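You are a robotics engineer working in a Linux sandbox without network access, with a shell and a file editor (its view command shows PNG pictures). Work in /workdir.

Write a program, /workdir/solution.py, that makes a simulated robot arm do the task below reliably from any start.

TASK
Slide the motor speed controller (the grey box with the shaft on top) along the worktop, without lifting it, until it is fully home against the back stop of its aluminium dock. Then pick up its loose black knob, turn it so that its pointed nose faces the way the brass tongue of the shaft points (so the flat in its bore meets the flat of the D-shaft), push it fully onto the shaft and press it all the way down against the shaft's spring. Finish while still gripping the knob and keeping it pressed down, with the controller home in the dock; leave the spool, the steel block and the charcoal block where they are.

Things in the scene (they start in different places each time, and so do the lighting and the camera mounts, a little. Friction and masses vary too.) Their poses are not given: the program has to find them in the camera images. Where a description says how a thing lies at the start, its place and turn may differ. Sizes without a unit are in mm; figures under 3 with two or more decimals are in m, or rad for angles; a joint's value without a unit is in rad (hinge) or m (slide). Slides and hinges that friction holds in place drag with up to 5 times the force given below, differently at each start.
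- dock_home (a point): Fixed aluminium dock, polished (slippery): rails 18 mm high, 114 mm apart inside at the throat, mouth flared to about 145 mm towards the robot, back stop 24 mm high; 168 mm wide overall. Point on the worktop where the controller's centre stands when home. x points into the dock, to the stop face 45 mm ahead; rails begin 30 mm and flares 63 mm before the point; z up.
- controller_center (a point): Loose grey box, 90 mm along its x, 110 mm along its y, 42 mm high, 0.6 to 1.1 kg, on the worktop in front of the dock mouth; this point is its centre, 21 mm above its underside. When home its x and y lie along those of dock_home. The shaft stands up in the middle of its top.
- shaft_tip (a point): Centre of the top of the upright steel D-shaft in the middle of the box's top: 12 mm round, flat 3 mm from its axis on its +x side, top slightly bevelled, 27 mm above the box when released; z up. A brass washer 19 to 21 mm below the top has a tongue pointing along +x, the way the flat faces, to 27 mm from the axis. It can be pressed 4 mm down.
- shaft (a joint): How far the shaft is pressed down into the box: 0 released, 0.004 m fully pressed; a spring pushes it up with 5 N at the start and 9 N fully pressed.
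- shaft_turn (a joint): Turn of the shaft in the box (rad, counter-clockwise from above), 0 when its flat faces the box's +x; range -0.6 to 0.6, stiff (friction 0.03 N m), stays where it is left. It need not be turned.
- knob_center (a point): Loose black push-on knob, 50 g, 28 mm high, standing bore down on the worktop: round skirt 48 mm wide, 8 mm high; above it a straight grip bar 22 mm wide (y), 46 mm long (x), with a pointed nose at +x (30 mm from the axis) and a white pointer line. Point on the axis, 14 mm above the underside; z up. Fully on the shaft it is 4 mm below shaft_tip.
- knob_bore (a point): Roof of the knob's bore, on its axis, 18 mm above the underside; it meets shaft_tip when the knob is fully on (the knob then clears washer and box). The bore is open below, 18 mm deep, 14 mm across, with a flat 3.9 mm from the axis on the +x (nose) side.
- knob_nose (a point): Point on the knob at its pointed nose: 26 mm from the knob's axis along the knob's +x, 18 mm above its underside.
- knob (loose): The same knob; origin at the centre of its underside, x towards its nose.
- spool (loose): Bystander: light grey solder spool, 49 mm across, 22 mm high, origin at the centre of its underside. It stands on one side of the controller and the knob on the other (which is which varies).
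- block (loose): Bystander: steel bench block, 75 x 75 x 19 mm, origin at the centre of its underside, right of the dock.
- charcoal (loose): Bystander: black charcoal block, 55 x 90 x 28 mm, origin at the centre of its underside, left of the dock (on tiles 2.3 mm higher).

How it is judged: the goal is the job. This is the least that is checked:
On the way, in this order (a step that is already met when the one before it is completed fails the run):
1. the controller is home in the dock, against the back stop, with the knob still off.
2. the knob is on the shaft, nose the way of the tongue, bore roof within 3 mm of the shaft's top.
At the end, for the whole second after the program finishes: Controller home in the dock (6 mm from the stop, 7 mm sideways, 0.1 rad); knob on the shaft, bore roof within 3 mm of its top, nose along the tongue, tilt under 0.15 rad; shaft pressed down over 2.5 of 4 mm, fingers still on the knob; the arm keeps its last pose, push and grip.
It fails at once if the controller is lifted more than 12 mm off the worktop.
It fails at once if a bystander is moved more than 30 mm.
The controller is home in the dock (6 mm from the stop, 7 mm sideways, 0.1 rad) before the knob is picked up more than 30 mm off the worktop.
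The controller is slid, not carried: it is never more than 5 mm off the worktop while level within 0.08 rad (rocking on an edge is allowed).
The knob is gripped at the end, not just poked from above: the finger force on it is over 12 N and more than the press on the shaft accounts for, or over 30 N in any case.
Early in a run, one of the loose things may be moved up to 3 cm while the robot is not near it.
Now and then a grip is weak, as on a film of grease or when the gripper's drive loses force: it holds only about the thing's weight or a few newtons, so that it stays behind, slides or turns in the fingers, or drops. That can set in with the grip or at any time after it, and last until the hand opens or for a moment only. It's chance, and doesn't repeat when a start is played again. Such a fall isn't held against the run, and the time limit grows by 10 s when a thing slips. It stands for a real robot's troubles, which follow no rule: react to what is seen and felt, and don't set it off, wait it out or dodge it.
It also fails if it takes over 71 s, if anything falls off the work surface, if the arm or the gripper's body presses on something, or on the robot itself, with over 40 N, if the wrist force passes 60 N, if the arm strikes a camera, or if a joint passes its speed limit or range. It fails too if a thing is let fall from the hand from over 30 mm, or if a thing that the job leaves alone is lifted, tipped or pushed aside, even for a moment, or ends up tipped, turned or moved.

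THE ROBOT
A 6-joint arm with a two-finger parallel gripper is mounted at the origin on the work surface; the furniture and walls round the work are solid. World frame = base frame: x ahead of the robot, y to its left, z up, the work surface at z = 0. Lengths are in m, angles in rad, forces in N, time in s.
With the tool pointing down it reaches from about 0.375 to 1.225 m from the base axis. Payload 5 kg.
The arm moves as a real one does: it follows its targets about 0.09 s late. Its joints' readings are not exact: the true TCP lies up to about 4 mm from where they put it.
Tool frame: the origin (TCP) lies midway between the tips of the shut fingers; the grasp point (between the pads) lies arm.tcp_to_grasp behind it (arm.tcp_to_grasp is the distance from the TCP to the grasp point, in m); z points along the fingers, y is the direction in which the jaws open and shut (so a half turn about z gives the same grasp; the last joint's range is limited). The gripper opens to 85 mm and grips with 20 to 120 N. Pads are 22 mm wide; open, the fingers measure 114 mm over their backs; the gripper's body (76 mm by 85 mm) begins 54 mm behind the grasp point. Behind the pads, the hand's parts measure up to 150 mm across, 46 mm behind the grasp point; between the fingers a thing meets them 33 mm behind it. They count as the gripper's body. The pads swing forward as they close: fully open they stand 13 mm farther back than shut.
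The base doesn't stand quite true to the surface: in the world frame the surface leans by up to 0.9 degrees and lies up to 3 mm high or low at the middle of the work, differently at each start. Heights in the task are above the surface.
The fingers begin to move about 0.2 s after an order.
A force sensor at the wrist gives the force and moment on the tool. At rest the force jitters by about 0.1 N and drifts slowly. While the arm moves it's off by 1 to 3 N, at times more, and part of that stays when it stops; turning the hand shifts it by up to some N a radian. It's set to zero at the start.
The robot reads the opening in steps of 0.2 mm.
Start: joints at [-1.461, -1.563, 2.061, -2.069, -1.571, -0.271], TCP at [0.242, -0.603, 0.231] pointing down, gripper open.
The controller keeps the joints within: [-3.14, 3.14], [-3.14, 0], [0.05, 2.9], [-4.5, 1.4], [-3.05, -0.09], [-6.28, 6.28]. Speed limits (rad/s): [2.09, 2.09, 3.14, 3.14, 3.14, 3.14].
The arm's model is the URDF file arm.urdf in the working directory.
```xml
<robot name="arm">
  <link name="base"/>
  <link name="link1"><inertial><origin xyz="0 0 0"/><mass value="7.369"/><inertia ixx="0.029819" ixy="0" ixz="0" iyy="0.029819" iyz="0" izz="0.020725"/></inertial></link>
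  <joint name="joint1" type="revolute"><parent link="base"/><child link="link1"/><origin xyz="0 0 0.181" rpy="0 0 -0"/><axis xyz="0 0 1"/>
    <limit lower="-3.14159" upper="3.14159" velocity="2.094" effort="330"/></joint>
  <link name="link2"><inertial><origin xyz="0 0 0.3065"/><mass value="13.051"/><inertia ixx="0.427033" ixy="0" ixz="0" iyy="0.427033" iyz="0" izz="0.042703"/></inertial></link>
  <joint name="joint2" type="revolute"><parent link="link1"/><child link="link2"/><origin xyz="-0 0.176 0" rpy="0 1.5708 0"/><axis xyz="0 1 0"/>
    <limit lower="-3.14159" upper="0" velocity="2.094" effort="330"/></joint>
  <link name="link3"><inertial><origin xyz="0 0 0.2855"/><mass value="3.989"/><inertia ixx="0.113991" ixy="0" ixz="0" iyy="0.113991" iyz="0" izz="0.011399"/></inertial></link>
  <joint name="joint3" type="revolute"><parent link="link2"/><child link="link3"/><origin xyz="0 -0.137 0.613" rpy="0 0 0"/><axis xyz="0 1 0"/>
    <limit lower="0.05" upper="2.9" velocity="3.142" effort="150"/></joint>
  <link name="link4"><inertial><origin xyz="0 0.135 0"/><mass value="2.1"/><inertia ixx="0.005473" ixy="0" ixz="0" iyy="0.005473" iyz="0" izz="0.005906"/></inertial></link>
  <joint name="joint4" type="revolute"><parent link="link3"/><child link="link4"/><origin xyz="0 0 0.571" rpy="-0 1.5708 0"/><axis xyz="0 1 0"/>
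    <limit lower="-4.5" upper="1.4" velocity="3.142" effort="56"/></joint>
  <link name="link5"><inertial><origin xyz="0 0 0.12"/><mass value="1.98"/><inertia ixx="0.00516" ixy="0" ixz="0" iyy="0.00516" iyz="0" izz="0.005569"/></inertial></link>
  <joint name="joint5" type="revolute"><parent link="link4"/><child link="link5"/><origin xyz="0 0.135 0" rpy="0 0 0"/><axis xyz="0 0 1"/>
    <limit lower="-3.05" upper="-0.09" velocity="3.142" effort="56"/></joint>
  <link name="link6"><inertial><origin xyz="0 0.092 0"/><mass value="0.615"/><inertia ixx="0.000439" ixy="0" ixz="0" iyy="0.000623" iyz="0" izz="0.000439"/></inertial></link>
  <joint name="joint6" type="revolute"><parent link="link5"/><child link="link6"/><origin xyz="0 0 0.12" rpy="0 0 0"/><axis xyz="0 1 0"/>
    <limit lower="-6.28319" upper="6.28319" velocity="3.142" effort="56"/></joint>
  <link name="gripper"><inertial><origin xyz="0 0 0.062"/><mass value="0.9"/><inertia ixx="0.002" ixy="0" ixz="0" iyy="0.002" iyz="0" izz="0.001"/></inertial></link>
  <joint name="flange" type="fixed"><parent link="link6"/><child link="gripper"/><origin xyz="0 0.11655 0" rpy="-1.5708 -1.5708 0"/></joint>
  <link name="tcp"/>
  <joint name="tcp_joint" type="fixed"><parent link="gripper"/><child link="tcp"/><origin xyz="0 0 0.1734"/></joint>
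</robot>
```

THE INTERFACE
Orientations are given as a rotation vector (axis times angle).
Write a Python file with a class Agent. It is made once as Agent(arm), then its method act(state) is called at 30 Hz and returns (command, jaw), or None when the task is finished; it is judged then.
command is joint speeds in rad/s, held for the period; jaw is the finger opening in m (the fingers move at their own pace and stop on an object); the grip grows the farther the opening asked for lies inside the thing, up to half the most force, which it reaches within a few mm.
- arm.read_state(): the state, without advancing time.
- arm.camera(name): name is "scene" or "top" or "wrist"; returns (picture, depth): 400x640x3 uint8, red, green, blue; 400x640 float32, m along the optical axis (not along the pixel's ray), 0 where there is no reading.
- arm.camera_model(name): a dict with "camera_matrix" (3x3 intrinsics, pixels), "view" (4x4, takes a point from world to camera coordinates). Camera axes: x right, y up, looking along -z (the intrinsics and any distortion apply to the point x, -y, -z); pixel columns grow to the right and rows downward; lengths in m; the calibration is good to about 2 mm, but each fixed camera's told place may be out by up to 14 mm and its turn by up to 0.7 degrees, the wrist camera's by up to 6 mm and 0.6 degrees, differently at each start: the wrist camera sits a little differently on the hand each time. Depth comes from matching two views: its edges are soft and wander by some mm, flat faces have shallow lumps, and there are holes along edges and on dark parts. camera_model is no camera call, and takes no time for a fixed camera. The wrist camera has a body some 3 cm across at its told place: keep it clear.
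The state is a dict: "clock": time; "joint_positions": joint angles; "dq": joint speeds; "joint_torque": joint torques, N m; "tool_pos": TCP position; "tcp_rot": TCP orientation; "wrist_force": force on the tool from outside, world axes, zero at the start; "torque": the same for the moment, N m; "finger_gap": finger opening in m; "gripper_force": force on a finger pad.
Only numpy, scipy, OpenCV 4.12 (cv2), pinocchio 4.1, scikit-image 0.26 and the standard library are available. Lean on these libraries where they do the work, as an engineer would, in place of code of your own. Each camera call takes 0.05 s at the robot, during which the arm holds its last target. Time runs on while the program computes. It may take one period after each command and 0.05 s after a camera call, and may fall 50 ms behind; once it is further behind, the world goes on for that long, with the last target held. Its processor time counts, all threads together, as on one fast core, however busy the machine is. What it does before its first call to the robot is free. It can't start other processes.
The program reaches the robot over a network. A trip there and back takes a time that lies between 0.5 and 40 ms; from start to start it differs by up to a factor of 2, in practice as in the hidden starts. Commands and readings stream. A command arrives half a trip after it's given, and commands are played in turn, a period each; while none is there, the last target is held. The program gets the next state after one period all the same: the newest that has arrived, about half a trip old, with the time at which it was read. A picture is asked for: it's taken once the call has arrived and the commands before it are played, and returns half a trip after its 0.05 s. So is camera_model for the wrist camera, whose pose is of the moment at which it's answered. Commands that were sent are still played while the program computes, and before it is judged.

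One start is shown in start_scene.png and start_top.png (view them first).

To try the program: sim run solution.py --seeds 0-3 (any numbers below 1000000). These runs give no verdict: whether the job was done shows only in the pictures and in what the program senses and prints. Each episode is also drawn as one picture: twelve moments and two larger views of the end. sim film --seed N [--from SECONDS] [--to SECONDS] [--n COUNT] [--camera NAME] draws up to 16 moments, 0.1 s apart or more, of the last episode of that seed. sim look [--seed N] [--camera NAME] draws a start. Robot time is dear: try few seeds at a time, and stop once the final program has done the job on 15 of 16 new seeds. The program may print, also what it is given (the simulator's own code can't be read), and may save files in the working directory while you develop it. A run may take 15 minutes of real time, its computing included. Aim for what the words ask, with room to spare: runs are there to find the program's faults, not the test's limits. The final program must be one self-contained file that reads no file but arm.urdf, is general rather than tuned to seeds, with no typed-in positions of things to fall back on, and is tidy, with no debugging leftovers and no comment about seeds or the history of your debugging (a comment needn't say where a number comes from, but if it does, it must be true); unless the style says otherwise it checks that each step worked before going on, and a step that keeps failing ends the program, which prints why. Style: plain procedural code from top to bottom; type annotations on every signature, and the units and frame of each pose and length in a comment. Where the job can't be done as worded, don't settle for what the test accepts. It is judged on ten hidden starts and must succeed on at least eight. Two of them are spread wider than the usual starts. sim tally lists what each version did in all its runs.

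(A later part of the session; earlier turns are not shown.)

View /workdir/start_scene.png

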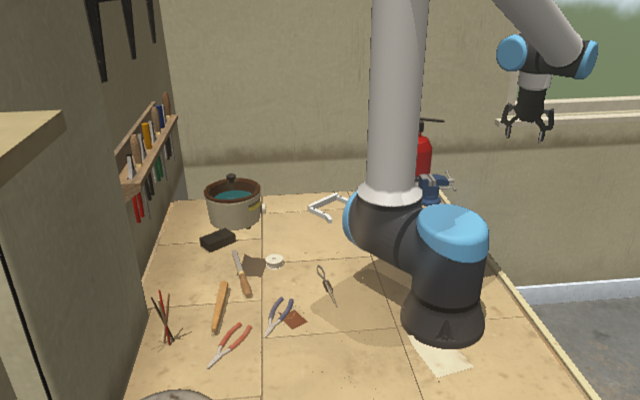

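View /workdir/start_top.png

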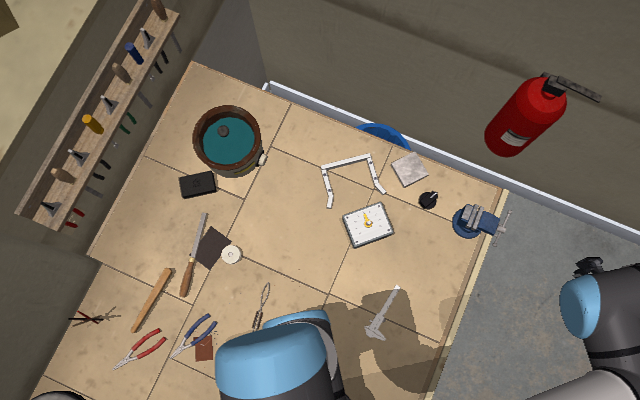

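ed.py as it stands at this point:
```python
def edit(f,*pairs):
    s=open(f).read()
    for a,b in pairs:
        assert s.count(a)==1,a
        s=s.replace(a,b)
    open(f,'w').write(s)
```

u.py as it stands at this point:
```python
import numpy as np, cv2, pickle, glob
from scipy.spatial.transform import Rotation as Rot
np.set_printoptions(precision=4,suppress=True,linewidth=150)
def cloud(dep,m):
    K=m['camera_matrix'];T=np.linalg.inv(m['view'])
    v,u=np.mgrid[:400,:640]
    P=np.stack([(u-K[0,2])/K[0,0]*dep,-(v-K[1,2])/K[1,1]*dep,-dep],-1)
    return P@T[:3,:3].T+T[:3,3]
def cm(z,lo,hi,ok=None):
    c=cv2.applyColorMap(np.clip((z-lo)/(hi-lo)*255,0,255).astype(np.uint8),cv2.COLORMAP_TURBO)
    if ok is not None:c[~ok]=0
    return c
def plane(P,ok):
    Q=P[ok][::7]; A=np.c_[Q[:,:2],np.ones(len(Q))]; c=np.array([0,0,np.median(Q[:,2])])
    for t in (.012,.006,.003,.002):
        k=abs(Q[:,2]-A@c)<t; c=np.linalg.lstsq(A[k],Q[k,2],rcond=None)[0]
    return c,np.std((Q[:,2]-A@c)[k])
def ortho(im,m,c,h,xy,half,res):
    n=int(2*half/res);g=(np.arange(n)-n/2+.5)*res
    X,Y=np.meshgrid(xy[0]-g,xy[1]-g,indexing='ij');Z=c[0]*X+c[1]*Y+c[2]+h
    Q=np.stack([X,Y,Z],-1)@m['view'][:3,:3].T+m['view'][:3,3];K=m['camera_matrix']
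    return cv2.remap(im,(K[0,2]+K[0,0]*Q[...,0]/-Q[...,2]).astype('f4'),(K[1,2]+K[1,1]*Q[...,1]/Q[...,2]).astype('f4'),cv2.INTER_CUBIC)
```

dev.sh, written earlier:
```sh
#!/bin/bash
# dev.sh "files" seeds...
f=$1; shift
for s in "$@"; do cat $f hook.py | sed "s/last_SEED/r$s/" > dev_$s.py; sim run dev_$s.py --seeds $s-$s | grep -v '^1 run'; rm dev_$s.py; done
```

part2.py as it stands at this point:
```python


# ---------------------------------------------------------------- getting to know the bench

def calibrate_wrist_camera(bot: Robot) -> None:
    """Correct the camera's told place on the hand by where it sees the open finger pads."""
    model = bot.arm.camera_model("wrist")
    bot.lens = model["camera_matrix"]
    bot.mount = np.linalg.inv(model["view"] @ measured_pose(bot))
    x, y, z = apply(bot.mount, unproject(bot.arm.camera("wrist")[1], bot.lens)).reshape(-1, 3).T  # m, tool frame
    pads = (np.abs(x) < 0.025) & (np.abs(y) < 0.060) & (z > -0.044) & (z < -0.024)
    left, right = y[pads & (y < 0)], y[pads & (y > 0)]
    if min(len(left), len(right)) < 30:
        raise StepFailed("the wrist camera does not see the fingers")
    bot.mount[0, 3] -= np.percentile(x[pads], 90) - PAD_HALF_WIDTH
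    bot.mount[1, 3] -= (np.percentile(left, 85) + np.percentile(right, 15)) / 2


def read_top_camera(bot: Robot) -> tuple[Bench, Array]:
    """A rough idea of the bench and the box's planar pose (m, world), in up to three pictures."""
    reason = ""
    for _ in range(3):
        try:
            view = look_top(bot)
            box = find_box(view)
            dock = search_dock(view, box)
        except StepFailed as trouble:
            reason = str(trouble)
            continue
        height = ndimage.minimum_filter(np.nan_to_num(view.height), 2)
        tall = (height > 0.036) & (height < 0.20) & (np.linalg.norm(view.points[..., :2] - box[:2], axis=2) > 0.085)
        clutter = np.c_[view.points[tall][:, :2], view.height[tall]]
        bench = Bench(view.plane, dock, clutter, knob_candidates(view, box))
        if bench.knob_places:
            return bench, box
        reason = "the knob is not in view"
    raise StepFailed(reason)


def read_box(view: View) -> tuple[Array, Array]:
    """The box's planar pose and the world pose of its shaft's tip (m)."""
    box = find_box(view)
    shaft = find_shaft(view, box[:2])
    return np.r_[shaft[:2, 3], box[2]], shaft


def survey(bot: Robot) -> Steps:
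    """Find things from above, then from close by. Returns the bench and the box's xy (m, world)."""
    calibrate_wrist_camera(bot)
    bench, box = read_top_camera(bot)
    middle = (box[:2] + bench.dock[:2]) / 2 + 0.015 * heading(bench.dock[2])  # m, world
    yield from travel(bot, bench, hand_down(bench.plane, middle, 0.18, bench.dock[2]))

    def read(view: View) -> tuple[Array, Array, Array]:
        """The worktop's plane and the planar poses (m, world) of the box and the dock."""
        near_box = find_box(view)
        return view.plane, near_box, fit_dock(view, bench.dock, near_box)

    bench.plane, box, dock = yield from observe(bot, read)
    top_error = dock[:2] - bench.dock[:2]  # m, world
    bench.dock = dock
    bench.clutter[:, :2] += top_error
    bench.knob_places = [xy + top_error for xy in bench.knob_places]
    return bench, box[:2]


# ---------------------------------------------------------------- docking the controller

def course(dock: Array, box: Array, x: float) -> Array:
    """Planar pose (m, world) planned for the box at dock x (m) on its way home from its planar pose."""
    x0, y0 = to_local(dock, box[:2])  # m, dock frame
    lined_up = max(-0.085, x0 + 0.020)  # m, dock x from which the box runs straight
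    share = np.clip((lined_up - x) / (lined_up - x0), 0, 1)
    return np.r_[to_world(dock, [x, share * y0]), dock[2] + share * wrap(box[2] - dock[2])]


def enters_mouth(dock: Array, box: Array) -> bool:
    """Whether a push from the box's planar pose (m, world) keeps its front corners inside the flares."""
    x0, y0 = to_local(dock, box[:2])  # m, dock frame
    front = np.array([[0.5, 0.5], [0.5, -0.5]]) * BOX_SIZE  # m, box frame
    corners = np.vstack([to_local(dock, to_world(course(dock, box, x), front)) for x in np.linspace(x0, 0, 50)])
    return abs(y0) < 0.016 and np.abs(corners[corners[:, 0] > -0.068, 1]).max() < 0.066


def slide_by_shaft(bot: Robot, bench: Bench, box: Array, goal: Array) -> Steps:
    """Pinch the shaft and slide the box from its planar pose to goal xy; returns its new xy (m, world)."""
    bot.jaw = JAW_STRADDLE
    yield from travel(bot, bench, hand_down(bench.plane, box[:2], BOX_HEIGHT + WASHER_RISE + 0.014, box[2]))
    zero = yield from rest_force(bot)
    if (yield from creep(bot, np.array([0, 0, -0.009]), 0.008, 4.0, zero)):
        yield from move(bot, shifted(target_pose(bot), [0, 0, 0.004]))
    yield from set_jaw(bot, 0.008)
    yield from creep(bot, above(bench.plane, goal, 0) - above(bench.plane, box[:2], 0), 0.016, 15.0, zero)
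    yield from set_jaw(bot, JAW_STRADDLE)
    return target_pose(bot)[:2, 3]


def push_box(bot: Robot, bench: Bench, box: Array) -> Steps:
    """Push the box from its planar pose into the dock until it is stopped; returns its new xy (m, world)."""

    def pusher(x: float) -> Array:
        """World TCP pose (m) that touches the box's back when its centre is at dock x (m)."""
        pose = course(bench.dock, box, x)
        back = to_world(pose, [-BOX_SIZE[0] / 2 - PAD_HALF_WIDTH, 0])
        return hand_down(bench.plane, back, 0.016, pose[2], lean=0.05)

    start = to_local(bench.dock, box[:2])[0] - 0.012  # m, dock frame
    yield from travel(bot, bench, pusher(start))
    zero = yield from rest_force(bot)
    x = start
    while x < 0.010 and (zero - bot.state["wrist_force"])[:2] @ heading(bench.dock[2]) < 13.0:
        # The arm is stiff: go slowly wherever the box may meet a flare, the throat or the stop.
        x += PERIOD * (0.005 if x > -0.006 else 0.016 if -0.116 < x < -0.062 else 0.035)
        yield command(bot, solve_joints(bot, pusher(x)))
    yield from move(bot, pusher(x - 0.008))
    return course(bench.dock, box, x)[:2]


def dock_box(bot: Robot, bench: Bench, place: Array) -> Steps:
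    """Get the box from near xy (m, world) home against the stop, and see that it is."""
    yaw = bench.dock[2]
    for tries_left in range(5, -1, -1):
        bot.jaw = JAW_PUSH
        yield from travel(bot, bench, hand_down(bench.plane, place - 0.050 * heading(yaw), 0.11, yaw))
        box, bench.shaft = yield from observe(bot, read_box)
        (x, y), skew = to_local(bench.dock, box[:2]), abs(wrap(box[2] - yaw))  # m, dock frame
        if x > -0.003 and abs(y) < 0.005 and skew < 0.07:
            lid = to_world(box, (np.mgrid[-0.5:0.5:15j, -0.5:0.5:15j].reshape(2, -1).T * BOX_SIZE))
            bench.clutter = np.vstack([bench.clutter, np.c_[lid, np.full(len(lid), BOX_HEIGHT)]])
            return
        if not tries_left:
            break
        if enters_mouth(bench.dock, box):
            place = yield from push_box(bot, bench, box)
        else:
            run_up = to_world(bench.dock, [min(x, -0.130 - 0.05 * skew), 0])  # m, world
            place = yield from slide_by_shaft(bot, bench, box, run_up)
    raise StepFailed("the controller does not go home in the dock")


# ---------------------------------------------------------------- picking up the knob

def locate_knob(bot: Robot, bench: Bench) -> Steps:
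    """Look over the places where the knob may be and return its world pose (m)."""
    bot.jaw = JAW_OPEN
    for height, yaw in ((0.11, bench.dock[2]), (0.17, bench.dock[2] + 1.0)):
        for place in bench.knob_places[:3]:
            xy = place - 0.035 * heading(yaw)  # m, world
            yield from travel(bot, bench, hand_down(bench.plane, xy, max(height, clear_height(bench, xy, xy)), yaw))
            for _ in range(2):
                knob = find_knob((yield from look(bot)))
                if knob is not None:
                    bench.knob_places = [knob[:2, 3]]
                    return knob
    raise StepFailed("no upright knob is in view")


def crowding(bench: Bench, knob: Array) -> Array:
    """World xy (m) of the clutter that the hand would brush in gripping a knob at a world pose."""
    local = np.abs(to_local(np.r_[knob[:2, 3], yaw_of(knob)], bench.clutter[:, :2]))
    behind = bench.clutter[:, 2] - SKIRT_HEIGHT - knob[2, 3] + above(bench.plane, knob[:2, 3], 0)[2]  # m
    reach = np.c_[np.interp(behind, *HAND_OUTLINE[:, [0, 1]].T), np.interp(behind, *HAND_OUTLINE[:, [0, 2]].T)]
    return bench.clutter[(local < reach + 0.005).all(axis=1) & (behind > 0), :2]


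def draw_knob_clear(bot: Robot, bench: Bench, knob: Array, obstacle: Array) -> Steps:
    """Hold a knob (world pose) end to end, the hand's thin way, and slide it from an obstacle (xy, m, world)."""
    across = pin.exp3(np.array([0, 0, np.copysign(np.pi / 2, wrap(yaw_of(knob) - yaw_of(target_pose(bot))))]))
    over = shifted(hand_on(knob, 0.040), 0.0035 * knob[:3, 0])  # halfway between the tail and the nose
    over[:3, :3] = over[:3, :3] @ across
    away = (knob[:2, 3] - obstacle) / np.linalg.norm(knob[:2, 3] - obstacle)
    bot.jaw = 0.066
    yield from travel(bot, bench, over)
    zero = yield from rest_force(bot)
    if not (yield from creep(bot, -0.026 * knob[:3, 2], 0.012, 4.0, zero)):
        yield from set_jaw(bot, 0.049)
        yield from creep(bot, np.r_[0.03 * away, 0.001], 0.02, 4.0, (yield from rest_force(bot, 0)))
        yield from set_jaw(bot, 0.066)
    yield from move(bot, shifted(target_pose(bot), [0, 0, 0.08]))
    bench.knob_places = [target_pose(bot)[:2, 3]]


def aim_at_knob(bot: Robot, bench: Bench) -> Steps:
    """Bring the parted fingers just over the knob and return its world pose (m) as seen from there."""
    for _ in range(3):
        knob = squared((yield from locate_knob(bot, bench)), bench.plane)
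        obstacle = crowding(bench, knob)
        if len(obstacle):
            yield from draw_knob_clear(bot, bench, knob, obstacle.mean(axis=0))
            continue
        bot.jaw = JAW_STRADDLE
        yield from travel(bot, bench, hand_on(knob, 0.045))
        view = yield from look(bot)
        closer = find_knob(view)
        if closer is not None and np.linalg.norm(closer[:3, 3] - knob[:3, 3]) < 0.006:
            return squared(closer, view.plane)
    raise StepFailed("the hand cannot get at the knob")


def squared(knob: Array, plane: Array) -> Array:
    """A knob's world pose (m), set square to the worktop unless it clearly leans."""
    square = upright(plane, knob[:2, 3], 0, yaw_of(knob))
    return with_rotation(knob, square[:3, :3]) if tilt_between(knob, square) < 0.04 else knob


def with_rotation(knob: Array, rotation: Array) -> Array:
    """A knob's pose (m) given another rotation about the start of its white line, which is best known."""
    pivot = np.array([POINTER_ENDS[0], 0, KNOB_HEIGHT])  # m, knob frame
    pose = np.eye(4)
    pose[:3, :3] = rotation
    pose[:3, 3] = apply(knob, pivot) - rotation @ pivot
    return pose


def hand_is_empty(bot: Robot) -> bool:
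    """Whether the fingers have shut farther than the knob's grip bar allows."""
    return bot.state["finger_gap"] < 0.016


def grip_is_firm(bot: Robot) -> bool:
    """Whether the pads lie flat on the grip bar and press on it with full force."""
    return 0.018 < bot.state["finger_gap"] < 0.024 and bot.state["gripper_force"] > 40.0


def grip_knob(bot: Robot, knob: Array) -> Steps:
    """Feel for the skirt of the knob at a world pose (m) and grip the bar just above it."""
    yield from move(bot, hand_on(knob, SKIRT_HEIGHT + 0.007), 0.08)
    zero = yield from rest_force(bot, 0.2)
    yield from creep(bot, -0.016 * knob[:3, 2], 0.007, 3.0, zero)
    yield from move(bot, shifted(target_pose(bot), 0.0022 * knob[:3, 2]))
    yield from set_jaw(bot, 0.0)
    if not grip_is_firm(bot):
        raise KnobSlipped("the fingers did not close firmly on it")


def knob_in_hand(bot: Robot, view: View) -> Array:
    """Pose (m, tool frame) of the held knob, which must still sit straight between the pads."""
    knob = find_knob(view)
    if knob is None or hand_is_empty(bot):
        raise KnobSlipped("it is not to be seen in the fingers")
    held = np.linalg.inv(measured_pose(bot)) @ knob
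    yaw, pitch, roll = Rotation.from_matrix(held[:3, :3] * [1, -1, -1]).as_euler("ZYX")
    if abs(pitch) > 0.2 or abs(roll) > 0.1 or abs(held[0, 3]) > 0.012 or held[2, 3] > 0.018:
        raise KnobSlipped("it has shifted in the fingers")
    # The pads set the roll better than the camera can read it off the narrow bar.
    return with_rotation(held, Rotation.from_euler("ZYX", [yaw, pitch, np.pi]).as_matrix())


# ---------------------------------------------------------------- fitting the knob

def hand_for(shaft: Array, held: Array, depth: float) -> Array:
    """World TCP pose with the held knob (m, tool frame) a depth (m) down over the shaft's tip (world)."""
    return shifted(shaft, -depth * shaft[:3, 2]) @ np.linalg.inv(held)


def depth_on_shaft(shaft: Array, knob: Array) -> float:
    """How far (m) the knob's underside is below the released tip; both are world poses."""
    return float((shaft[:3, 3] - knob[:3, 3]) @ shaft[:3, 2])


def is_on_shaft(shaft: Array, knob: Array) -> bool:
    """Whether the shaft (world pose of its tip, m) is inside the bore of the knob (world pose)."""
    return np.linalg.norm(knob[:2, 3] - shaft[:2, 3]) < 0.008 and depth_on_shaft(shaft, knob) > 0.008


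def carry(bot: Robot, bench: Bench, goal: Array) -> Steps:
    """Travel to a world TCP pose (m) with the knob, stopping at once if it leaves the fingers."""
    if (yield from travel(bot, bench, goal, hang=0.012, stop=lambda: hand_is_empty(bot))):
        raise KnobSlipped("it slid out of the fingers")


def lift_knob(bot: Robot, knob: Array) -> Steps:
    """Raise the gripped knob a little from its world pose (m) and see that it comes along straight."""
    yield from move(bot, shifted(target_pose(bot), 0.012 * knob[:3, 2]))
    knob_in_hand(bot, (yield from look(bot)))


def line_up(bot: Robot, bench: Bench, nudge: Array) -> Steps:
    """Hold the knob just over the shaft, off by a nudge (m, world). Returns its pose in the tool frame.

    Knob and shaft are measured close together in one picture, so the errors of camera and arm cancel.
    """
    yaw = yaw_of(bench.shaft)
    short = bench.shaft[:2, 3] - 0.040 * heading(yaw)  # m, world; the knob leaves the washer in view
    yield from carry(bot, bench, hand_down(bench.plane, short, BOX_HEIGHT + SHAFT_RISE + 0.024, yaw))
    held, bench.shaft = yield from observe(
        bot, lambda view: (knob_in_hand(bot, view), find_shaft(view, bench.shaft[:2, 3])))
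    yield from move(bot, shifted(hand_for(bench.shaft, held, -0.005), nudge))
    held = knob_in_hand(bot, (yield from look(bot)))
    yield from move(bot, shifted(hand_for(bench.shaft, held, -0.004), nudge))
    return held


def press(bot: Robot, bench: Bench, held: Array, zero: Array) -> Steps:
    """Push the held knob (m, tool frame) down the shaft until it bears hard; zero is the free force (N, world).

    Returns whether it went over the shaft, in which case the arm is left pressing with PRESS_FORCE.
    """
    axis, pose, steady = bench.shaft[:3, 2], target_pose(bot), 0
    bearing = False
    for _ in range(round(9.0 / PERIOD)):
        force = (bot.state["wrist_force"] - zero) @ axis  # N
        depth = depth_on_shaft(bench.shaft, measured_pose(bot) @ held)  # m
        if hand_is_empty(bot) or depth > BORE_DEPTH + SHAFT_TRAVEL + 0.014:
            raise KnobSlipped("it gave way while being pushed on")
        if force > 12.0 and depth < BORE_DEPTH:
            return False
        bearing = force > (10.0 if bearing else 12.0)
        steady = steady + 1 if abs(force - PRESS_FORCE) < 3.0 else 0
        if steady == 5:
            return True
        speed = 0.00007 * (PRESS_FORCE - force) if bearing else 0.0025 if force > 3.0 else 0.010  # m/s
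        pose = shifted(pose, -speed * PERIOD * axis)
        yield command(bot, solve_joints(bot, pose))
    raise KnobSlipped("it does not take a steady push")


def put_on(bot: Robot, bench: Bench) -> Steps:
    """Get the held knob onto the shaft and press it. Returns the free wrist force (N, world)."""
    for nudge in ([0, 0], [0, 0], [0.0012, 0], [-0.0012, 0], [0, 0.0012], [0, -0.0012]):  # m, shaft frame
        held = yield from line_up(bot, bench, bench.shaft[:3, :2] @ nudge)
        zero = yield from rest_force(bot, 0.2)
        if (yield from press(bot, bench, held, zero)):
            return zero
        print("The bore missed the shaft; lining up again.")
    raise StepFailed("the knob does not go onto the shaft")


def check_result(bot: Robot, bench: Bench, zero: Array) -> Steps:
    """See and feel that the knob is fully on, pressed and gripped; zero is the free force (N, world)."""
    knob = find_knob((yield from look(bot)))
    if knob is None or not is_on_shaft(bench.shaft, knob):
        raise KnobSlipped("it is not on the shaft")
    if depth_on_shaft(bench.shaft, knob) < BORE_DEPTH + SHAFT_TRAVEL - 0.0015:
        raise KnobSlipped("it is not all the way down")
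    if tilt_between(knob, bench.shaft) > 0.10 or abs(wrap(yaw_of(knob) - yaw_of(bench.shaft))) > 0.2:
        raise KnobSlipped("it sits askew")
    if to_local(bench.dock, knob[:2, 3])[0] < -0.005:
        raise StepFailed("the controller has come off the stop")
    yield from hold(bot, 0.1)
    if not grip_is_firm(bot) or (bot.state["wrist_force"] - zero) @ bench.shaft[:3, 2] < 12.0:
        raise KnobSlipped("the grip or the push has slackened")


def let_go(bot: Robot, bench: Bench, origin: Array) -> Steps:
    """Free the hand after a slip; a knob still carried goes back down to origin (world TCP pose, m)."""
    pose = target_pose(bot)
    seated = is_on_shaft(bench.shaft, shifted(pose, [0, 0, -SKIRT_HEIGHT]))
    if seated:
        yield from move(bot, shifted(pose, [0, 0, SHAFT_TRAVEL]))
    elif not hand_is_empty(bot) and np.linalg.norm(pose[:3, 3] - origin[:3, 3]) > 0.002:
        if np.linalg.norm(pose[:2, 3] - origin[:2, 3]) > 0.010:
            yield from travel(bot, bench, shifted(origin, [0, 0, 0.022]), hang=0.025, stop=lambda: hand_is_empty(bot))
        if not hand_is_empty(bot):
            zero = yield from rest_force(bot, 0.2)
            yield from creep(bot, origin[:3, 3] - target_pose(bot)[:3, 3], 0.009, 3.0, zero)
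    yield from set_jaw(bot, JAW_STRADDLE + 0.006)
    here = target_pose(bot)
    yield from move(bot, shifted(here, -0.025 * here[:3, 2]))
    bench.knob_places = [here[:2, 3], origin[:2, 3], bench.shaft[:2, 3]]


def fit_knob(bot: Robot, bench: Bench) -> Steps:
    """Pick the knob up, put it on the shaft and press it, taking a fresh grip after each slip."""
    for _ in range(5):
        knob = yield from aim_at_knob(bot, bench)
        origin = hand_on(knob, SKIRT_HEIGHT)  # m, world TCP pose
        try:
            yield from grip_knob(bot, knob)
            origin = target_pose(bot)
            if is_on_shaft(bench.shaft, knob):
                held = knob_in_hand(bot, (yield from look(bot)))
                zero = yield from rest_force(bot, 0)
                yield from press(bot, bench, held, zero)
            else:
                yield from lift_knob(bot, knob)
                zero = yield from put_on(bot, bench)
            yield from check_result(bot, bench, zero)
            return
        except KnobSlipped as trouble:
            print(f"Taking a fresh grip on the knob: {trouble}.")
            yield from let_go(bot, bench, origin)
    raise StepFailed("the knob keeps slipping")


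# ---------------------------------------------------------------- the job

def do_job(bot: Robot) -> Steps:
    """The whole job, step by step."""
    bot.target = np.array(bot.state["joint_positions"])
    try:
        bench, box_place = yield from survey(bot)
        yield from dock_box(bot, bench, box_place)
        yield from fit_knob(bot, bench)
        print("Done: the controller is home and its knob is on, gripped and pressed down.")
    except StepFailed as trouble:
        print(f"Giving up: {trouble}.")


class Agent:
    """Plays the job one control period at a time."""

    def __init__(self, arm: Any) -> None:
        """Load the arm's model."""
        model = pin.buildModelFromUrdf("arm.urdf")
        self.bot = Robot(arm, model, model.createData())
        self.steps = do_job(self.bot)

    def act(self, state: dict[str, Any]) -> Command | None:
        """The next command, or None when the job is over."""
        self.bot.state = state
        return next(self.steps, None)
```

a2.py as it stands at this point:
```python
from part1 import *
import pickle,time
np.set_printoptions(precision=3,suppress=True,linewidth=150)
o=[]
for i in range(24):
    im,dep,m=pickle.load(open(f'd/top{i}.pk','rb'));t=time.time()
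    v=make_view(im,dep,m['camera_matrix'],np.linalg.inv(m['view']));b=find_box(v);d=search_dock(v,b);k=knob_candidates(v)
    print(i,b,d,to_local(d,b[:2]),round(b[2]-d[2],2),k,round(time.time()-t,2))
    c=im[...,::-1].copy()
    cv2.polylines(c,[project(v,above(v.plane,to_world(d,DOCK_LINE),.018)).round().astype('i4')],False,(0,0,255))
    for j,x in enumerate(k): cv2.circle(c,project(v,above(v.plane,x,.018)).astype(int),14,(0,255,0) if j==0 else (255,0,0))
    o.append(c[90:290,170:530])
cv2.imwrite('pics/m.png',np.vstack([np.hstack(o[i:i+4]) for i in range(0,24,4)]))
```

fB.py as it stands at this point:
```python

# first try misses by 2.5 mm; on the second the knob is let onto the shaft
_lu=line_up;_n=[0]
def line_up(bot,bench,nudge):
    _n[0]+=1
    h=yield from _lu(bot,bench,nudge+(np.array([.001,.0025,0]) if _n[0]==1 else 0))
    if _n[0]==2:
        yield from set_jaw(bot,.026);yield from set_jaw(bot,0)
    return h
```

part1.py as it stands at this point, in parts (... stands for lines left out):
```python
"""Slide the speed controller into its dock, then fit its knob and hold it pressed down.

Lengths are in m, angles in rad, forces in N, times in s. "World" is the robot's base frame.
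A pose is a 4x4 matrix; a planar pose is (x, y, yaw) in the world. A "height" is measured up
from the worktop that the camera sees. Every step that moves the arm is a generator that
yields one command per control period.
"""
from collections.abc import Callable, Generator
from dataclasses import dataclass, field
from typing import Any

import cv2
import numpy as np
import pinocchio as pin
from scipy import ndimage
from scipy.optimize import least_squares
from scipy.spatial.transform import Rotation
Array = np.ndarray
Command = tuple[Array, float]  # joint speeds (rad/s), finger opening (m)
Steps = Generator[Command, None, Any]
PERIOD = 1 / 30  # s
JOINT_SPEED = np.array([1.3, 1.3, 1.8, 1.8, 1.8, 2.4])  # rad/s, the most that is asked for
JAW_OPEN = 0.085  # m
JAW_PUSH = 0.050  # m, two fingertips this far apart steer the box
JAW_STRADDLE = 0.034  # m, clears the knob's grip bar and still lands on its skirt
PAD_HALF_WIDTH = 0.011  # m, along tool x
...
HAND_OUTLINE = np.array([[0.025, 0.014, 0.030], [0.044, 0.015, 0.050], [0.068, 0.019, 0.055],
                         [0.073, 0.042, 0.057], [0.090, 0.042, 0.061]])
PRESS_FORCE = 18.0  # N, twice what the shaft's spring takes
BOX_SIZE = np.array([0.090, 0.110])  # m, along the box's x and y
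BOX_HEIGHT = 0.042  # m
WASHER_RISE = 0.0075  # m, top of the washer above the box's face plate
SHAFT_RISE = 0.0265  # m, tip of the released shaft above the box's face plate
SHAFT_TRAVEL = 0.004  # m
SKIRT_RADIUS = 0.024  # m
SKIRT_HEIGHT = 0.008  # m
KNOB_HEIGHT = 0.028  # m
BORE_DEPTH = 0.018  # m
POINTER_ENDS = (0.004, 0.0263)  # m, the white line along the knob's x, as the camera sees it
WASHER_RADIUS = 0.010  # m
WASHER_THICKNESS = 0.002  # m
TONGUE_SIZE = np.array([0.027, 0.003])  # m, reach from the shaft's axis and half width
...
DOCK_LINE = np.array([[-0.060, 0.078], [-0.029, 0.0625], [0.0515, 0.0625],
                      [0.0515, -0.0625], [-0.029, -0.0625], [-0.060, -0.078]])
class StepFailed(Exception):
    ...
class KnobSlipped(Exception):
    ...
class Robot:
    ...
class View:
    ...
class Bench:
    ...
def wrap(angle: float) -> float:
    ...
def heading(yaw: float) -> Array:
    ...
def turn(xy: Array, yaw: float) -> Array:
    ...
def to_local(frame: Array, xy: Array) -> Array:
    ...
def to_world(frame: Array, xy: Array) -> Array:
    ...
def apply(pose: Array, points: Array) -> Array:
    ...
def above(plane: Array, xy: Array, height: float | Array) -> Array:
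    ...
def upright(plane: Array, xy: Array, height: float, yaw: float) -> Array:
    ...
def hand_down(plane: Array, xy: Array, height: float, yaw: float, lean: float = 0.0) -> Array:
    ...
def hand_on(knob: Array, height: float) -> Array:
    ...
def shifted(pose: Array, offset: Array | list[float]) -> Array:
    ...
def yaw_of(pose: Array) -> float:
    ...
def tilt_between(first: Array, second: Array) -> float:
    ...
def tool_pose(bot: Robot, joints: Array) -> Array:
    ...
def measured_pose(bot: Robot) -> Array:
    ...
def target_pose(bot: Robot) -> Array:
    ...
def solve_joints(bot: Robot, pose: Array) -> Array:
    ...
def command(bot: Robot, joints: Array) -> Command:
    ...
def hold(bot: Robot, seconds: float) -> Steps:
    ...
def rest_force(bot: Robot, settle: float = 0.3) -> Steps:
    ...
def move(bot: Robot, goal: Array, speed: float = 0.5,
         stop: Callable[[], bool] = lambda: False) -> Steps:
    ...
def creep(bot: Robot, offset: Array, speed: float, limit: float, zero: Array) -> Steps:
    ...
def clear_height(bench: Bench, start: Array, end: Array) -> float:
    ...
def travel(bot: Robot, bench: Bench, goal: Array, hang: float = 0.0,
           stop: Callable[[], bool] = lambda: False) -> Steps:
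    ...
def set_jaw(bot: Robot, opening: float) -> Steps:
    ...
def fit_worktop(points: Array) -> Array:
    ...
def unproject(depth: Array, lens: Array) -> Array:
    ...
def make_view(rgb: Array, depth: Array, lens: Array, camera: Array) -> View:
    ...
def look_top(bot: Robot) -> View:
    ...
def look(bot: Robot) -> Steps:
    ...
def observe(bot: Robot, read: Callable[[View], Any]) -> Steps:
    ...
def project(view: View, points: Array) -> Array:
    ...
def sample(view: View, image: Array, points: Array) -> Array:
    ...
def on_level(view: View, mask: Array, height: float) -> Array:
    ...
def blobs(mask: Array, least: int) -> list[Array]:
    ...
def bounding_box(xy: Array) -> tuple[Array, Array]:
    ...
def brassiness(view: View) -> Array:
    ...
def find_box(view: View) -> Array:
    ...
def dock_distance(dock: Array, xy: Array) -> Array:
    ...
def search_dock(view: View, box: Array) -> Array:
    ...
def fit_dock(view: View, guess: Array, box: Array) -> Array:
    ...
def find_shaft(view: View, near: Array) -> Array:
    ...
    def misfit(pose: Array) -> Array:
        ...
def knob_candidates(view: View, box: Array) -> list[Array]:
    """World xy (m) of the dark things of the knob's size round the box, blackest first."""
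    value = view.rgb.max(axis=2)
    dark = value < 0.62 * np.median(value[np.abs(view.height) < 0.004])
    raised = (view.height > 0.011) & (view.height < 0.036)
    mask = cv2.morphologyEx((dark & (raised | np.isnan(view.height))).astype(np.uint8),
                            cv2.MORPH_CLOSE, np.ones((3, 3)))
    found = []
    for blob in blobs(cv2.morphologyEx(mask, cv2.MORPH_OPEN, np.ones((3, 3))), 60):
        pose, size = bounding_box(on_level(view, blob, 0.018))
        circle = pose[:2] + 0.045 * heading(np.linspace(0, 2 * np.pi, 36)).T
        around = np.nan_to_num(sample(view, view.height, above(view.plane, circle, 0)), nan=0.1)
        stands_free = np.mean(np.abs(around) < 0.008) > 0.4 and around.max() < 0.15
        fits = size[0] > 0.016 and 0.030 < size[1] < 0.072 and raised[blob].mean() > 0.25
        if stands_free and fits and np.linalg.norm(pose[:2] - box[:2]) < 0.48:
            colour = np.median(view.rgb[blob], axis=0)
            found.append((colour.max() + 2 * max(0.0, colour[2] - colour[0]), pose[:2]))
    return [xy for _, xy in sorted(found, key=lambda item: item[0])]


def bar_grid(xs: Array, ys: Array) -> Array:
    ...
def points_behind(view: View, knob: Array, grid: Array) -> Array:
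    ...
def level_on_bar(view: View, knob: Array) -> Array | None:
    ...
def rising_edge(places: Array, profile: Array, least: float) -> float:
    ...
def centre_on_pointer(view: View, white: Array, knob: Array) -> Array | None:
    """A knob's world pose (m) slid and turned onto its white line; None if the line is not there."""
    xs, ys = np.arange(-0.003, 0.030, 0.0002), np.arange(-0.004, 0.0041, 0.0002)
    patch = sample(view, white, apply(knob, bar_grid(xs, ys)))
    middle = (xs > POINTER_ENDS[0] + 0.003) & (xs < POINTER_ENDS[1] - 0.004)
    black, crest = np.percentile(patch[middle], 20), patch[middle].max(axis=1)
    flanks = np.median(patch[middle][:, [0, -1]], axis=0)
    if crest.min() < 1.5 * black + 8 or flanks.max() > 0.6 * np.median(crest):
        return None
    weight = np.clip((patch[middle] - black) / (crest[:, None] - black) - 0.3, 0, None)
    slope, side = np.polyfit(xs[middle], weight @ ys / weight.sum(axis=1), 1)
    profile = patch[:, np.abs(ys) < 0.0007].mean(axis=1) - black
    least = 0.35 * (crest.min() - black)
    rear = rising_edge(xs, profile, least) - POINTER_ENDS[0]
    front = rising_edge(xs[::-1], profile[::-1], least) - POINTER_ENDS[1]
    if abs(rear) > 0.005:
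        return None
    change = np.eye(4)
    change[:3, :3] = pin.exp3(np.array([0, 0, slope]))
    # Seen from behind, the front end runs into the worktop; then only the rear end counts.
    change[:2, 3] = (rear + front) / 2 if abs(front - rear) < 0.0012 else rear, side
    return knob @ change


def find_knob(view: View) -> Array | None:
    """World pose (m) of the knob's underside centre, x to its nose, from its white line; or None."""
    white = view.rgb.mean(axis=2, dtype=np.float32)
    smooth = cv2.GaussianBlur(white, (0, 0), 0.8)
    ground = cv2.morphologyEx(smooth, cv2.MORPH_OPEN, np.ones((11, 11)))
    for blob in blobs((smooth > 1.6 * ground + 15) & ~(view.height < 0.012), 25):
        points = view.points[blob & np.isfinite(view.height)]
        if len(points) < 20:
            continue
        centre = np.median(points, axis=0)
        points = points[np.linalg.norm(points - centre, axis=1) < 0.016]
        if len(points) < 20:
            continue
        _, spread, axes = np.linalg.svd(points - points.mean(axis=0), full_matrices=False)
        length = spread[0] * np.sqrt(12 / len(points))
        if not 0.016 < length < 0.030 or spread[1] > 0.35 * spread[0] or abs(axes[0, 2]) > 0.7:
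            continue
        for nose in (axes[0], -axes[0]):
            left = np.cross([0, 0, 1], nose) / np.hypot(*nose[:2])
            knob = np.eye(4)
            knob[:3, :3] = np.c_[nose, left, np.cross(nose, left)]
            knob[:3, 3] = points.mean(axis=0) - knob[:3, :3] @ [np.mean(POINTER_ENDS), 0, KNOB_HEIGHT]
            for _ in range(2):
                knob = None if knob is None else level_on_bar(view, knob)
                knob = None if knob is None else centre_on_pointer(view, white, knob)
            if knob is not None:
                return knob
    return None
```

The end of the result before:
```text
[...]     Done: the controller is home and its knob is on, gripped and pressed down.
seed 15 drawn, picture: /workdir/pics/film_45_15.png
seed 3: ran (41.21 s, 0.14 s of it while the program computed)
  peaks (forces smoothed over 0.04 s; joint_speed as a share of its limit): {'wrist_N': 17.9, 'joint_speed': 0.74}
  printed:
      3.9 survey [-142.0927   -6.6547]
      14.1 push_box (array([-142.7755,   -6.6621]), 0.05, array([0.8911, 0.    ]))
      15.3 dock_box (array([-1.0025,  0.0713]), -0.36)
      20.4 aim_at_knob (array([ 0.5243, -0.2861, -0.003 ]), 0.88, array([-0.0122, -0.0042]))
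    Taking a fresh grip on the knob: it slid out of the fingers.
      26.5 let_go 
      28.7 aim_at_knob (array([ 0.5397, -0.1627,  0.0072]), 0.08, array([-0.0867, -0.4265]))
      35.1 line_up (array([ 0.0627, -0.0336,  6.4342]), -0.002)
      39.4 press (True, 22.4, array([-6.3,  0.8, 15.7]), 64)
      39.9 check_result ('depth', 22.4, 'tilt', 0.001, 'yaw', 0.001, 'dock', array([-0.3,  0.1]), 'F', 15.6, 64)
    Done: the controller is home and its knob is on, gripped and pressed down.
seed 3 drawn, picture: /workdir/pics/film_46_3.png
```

```bash
cd /workdir; python3 - <<'E'
from ed import edit
edit('part2.py',('''        height = ndimage.minimum_filter(np.nan_to_num(view.height), 2)
        tall = (height > 0.036) & (height < 0.20) & (np.linalg.norm(view.points[..., :2] - box[:2], axis=2) > 0.085)
''','''        tall = ndimage.binary_opening((view.height > 0.036) & (view.height < 0.20), np.ones((2, 2)))
        tall &= np.linalg.norm(view.points[..., :2] - box[:2], axis=2) > 0.085
'''))
from part1 import *
import pickle
V,S,T=pickle.load(open('d/r3.pkl','rb'))
v=make_view(*V[0][:4]);print(knob_candidates(v,find_box(v)))
for w in V[1:]:print(round(w[5],1),w[4][:3,3].round(3),find_knob(make_view(*w[:4])) is not None)
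cv2.imwrite('pics/m.png',np.vstack([np.hstack([V[i][0][...,::-1] for i in j]) for j in ((4,5),(-6,-5))]))
E
sed -i 's/\[.001,.0025,0\]/[.002,-.0045,0]/' fB.py
cat > fD.py <<'E'

# feeble grip from the lift until the hand opens
_lk=lift_knob;_n=[0];_weak=[False]
def lift_knob(bot,knob):
    _n[0]+=1
    if _n[0]==1: bot.jaw=WEAK; yield from hold(bot,.5); print('weak',bot.state['gripper_force'],bot.state['finger_gap'])
    yield from _lk(bot,knob)
WEAK=.0217
E
./dev.sh "part1.py part2.py fB.py trace.py" 7;./dev.sh "part1.py part2.py fD.py trace.py" 4
```

View /workdir/pics/m.png

```text
[array([ 0.50514188, -0.28355399]), array([ 0.44097537, -0.42799411])]
3.9 [ 0.533 -0.075  0.19 ] True
5.1 [ 0.401 -0.074  0.108] False
15.3 [ 0.543 -0.06   0.11 ] True
16.7 [ 0.472 -0.275  0.107] False
17.0 [ 0.472 -0.275  0.107] False
18.4 [ 0.408 -0.42   0.109] True
20.4 [ 0.523 -0.286  0.042] True
24.1 [ 0.524 -0.286  0.016] True
27.3 [ 0.516 -0.067  0.11 ] True
28.7 [ 0.537 -0.181  0.048] True
32.5 [ 0.538 -0.171  0.024] True
34.1 [ 0.553 -0.045  0.093] True
34.9 [ 0.591 -0.058  0.08 ] True
39.8 [ 0.592 -0.058  0.052] True
seed 7: ran (39.18 s, 0.17 s of it while the program computed)
  peaks (forces smoothed over 0.04 s; joint_speed as a share of its limit): {'wrist_N': 23.64, 'joint_speed': 0.75}
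  printed:
      2.5 survey [-138.6188    6.607 ]
      12.8 push_box (array([-140.0354,    8.1785]), 0.08, array([ 1.8646, -0.    ]))
      14.1 dock_box (array([-0.0717,  0.6648]), 0.03)
      17.3 aim_at_knob (array([0.4165, 0.0263, 0.0026]), 1.53, array([-0.0113, -0.0078]))
      24.0 line_up (array([ 0.1082, -0.062 ,  6.9202]), -0.002)
      26.5 press (False, 4.9, array([-3.2,  1.4, 12.4]), 60)
    The bore missed the shaft; lining up again.
      29.7 line_up (array([ 0.1511, -0.0422,  6.8809]), -0.004)
    Taking a fresh grip on the knob: it gave way while being pushed on.
      31.0 let_go 
      32.5 aim_at_knob (array([ 0.6429, -0.1098,  0.0523]), -0.15, array([-0.0055, -0.0113]))
      37.4 press (True, 22.8, array([-4.6,  1.7, 15.7]), 65)
      37.9 check_result ('depth', 22.8, 'tilt', 0.002, 'yaw', -0.067, 'dock', array([0.4, 0.6]), 'F', 15.9, 65)
    Done: the controller is home and its knob is on, gripped and pressed down.
seed 7 drawn, picture: /workdir/pics/film_47_7.png
seed 4: ran (36.67 s, 0.23 s of it while the program computed)
  peaks (forces smoothed over 0.04 s; joint_speed as a share of its limit): {'wrist_N': 21.53, 'joint_speed': 0.7}
  printed:
      2.5 survey [-136.4212   -0.5121]
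      12.8 push_box (array([-137.4643,    0.7941]), 0.09, array([2.069, 0.   ]))
      14.1 dock_box (array([0.3558, 0.3163]), -0.4)
      16.9 aim_at_knob (array([ 0.4993,  0.1381, -0.0027]), -0.57, array([ 0.0059, -0.0014]))
    weak 12.036005537956953 0.021823
      23.1 line_up (array([ 0.3762,  0.18  , 12.8292]), -0.004)
      27.9 press (True, 22.9, array([-2.8,  1.3, 15.4]), 13)
    Taking a fresh grip on the knob: the grip or the push has slackened.
      29.4 let_go 
      31.0 aim_at_knob (array([ 0.6563, -0.0796,  0.047 ]), -0.21, array([ 0.0066, -0.0001]))
      34.9 press (True, 23.0, array([-7.3,  2.1, 16.6]), 65)
      35.4 check_result ('depth', 23.0, 'tilt', 0.019, 'yaw', -0.003, 'dock', array([1.5, 0.1]), 'F', 16.3, 65)
    Done: the controller is home and its knob is on, gripped and pressed down.
seed 4 drawn, picture: /workdir/pics/film_48_4.png
```

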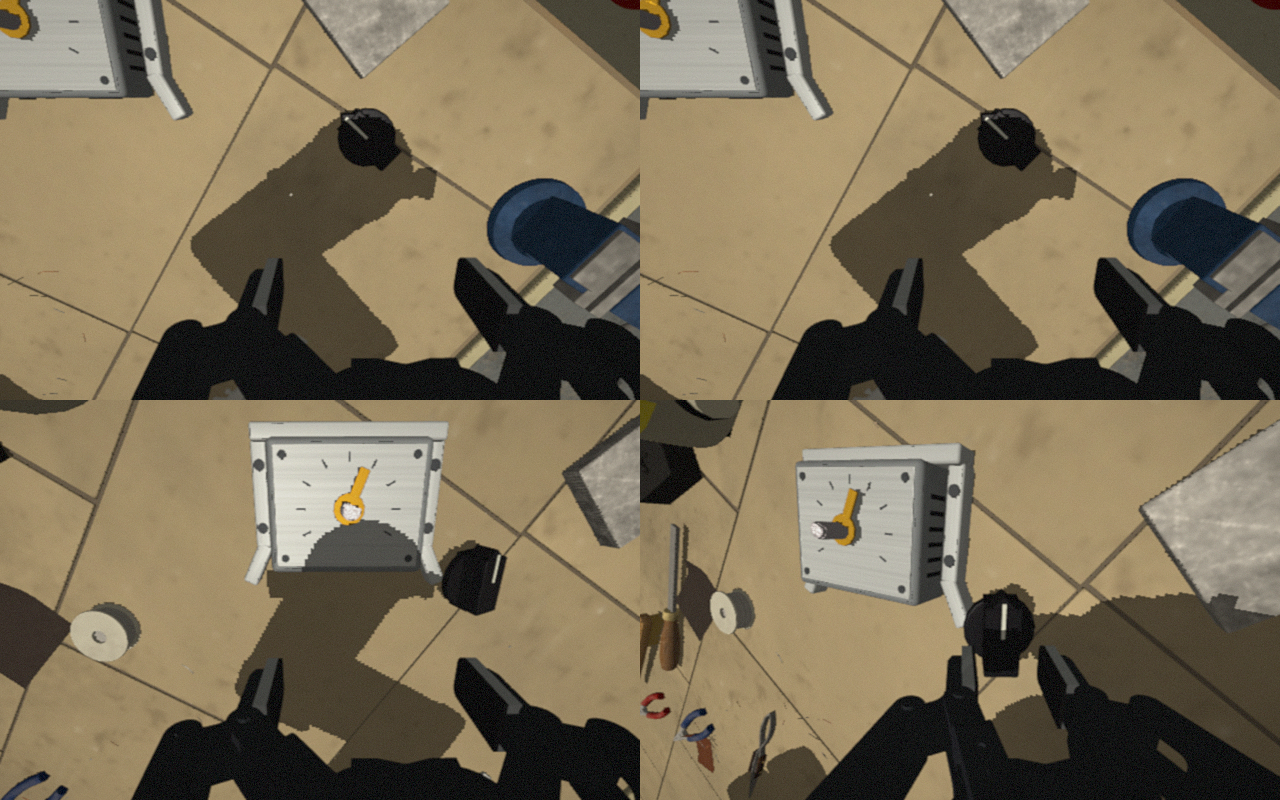

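```bash
cd /workdir; cat > a7.py <<'E'
from part1 import *
import pickle
V,S,T=pickle.load(open('d/r3.pkl','rb'))
view=make_view(*V[4][:4])
white = view.rgb.mean(axis=2, dtype=np.float32)
smooth = cv2.GaussianBlur(white, (0, 0), 0.8)
ground = cv2.morphologyEx(smooth, cv2.MORPH_OPEN, np.ones((11, 11)))
m=(smooth > 1.6 * ground + 15) & ~(view.height < 0.012)
sl=np.s_[100:175,330:405]
from u import cm
cv2.imwrite('pics/m.png',cv2.resize(np.hstack([view.rgb[sl][...,::-1]*1,np.dstack([m[sl]*255]*3).astype('u1'),cm(np.nan_to_num(view.height[sl]),0,.03,np.isfinite(view.height[sl]))]),None,fx=6,fy=6,interpolation=0))
for b in blobs(m,25):
  p=view.points[b&np.isfinite(view.height)]
  if len(p)>3:print(b.sum(),len(p),np.argwhere(b).mean(0),np.linalg.svd(p-p.mean(0))[1]*np.sqrt(12/len(p)))
E
python3 a7.py
```

View /workdir/pics/m.png

```text
54 54 [22.5    24.0556] [0.0061 0.004  0.0018]
46 46 [ 53.7174 156.8261] [0.0082 0.0028 0.0027]
195 194 [124.6821 355.2769] [0.0231 0.0091 0.0026]
279 278 [288.2151 499.5663] [0.0159 0.0057 0.0016]
216 216 [294.3472 616.9028] [0.0184 0.008  0.0017]
34 34 [311.2647 263.4118] [0.0054 0.0023 0.001 ]
28 5 [313.5    590.6071] [0.021  0.0008 0.0005]
28 28 [347.7143 499.8214] [0.0241 0.0017 0.0013]
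172 7 [388.4942 625.4477] [0.0913 0.0074 0.0005]
```

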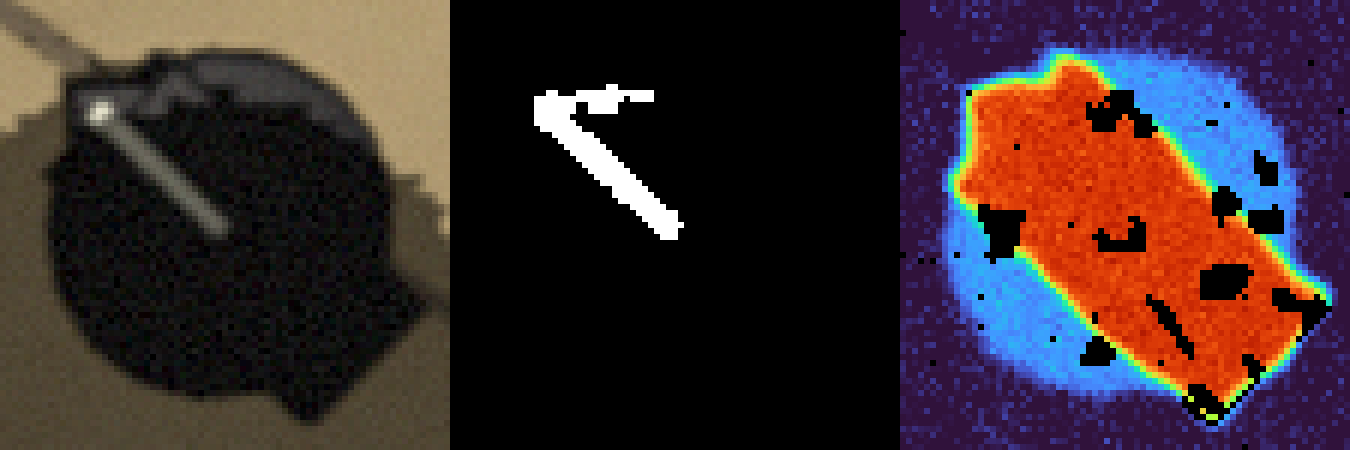

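```bash
cd /workdir; python3 - <<'E'
from ed import edit
s=open('part1.py').read()
a=s[s.index('def find_knob'):]
edit('part1.py',(a,'''def pointer_guesses(view: View, white: Array) -> Iterator[Array]:
    """World poses (m) that the knob would have if a thin bright streak in view were its white line."""
    smooth = cv2.GaussianBlur(white, (0, 0), 0.8)
    ground = cv2.morphologyEx(smooth, cv2.MORPH_OPEN, np.ones((11, 11)))
    for contrast in (15, 35, 60):  # grey levels; the higher ones part the line from sunlit plastic
        for blob in blobs((smooth > 1.6 * ground + contrast) & ~(view.height < 0.012), 25):
            points = view.points[blob & np.isfinite(view.height)]
            if len(points):
                points = points[np.linalg.norm(points - np.median(points, axis=0), axis=1) < 0.016]
            if len(points) < 20:
                continue
            _, spread, axes = np.linalg.svd(points - points.mean(axis=0), full_matrices=False)
            length = spread[0] * np.sqrt(12 / len(points))  # m
            if not 0.016 < length < 0.030 or spread[1] > 0.35 * spread[0] or abs(axes[0, 2]) > 0.7:
                continue
            for nose in (axes[0], -axes[0]):
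                left = np.cross([0, 0, 1], nose) / np.hypot(*nose[:2])
                knob = np.eye(4)
                knob[:3, :3] = np.c_[nose, left, np.cross(nose, left)]
                knob[:3, 3] = points.mean(axis=0) - knob[:3, :3] @ [np.mean(POINTER_ENDS), 0, KNOB_HEIGHT]
                yield knob


def find_knob(view: View) -> Array | None:
    """World pose (m) of the centre of the knob's underside, x towards its nose; None if it is not seen."""
    white = view.rgb.mean(axis=2, dtype=np.float32)
    for knob in pointer_guesses(view, white):
        for _ in range(2):
            knob = None if knob is None else level_on_bar(view, knob)
            knob = None if knob is None else centre_on_pointer(view, white, knob)
        if knob is not None:
            return knob
    return None
'''),("import Callable, Generator","import Callable, Generator, Iterator"),
('''    profile = patch[:, np.abs(ys) < 0.0007].mean(axis=1) - black
''','''    beside = np.minimum(patch[:, :4].mean(axis=1), patch[:, -4:].mean(axis=1))
    profile = np.clip(patch[:, np.abs(ys) < 0.0007].mean(axis=1) - beside, 0, None)
'''),
('''        if stands_free and fits and np.linalg.norm(pose[:2] - box[:2]) < 0.48:
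            colour = np.median(view.rgb[blob], axis=0)
            found.append((colour.max() + 2 * max(0.0, colour[2] - colour[0]), pose[:2]))
''','''        colour = np.median(view.rgb[blob], axis=0)
        if stands_free and fits and np.ptp(colour) < 30 and np.linalg.norm(pose[:2] - box[:2]) < 0.48:
            found.append((colour.max() + 2 * np.ptp(colour), pose[:2]))
'''))
E
cat > a8.py <<'E'
from part1 import *
import pickle,glob
for i in range(24):
    im,dep,m=pickle.load(open(f'd/top{i}.pk','rb'))
    v=make_view(im,dep,m['camera_matrix'],np.linalg.inv(m['view']));b=find_box(v);print(i,np.round(knob_candidates(v,b),2).tolist(),end=' ')
print()
for f in sorted(glob.glob('d/r*.pkl')):
    V,S,T=pickle.load(open(f,'rb'));v=make_view(*V[0][:4]);o=[]
    for w in V[1:]:
        k=find_knob(make_view(*w[:4]))
        o.append(('.' if w[6]>.04 else 'MISS') if k is None else ('k' if w[6]>.03 else '%.2f'%(apply(np.linalg.inv(w[4])@k,np.array([.004,0,.028]))[0]*1e3)))
    print(f,np.round(knob_candidates(v,find_box(v)),2).tolist(),*o)
E
python3 a8.py
```

```text
0 [[0.48, -0.32]] 1 [[0.46, 0.1], [0.45, -0.12]] 2 [[0.49, -0.27]] 3 [[0.5, -0.28]] 4 [[0.47, 0.15]] 5 [[0.44, -0.21]] 6 [[0.35, -0.29], [0.44, -0.42]] 7 [[0.44, 0.04]] 8 [[0.49, -0.3]] 9 [[0.53, -0.36]] 10 [[0.59, -0.3]] 11 [[0.49, 0.09]] 12 [[0.56, 0.12]] 13 [[0.51, 0.17]] 14 [[0.56, -0.4]] 15 [[0.36, 0.24]] 16 [[0.52, 0.12]] 17 [[0.41, 0.18], [0.43, -0.41]] 18 [[0.5, 0.08]] 19 [[0.43, 0.09]] 20 [[0.41, -0.34]] 21 [[0.63, -0.26]] 22 [[0.47, 0.13]] 23 [[0.53, 0.06], [0.67, 0.11]] 
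d/r0.pkl [[0.48, -0.32]] . . k k 4.09 4.12 4.12 4.08
d/r11.pkl [[0.49, 0.09]] k k k k k 4.72 4.73 4.74 4.75
d/r12.pkl [[0.56, 0.12]] k k k k 4.10 3.92 3.96 3.91
d/r14.pkl [[0.56, -0.39]] . . k k 3.85 3.86 3.79 3.83
d/r15.pkl [[0.36, 0.24]] k . . k k 4.34 4.40 4.34 4.27
d/r17.pkl [[0.41, 0.18], [0.42, -0.42]] k k k k 4.15 4.10 4.15 4.14
d/r2.pkl [[0.49, -0.27]] k . k k 4.13 4.17 4.07 4.08
d/r20.pkl [[0.47, -0.11], [0.45, -0.43], [0.46, -0.02], [0.41, -0.34]] k . . . k k k 4.36 4.22 4.20 4.22
d/r21.pkl [[0.63, -0.26]] k . k k 3.98 3.95 3.95 3.88
d/r23.pkl [[0.53, 0.06]] k k k k 4.41 4.27 4.29
d/r3.pkl [[0.51, -0.28]] k . k k k k k 3.94 k k 3.91 3.97 4.05 3.92
d/r4.pkl [[0.47, 0.15]] k k k k k 4.23 4.24 4.27 4.28 k k 3.89 3.89
d/r5.pkl [[0.44, -0.21]] k k k . k k MISS k k 3.94 3.99 3.98 3.90
d/r6.pkl [[0.35, -0.29]] k k . k k 3.81 3.77 3.78 3.78
d/r7.pkl [[0.43, 0.04]] . k . k k 4.01 4.00 4.13 4.04 4.06 k k 3.95 3.95
d/r8.pkl [[0.48, -0.3]] k . k k 4.00 3.90 3.97
d/r9.pkl [[0.53, -0.36]] k k k k 4.14 4.04 4.32 4.25
```

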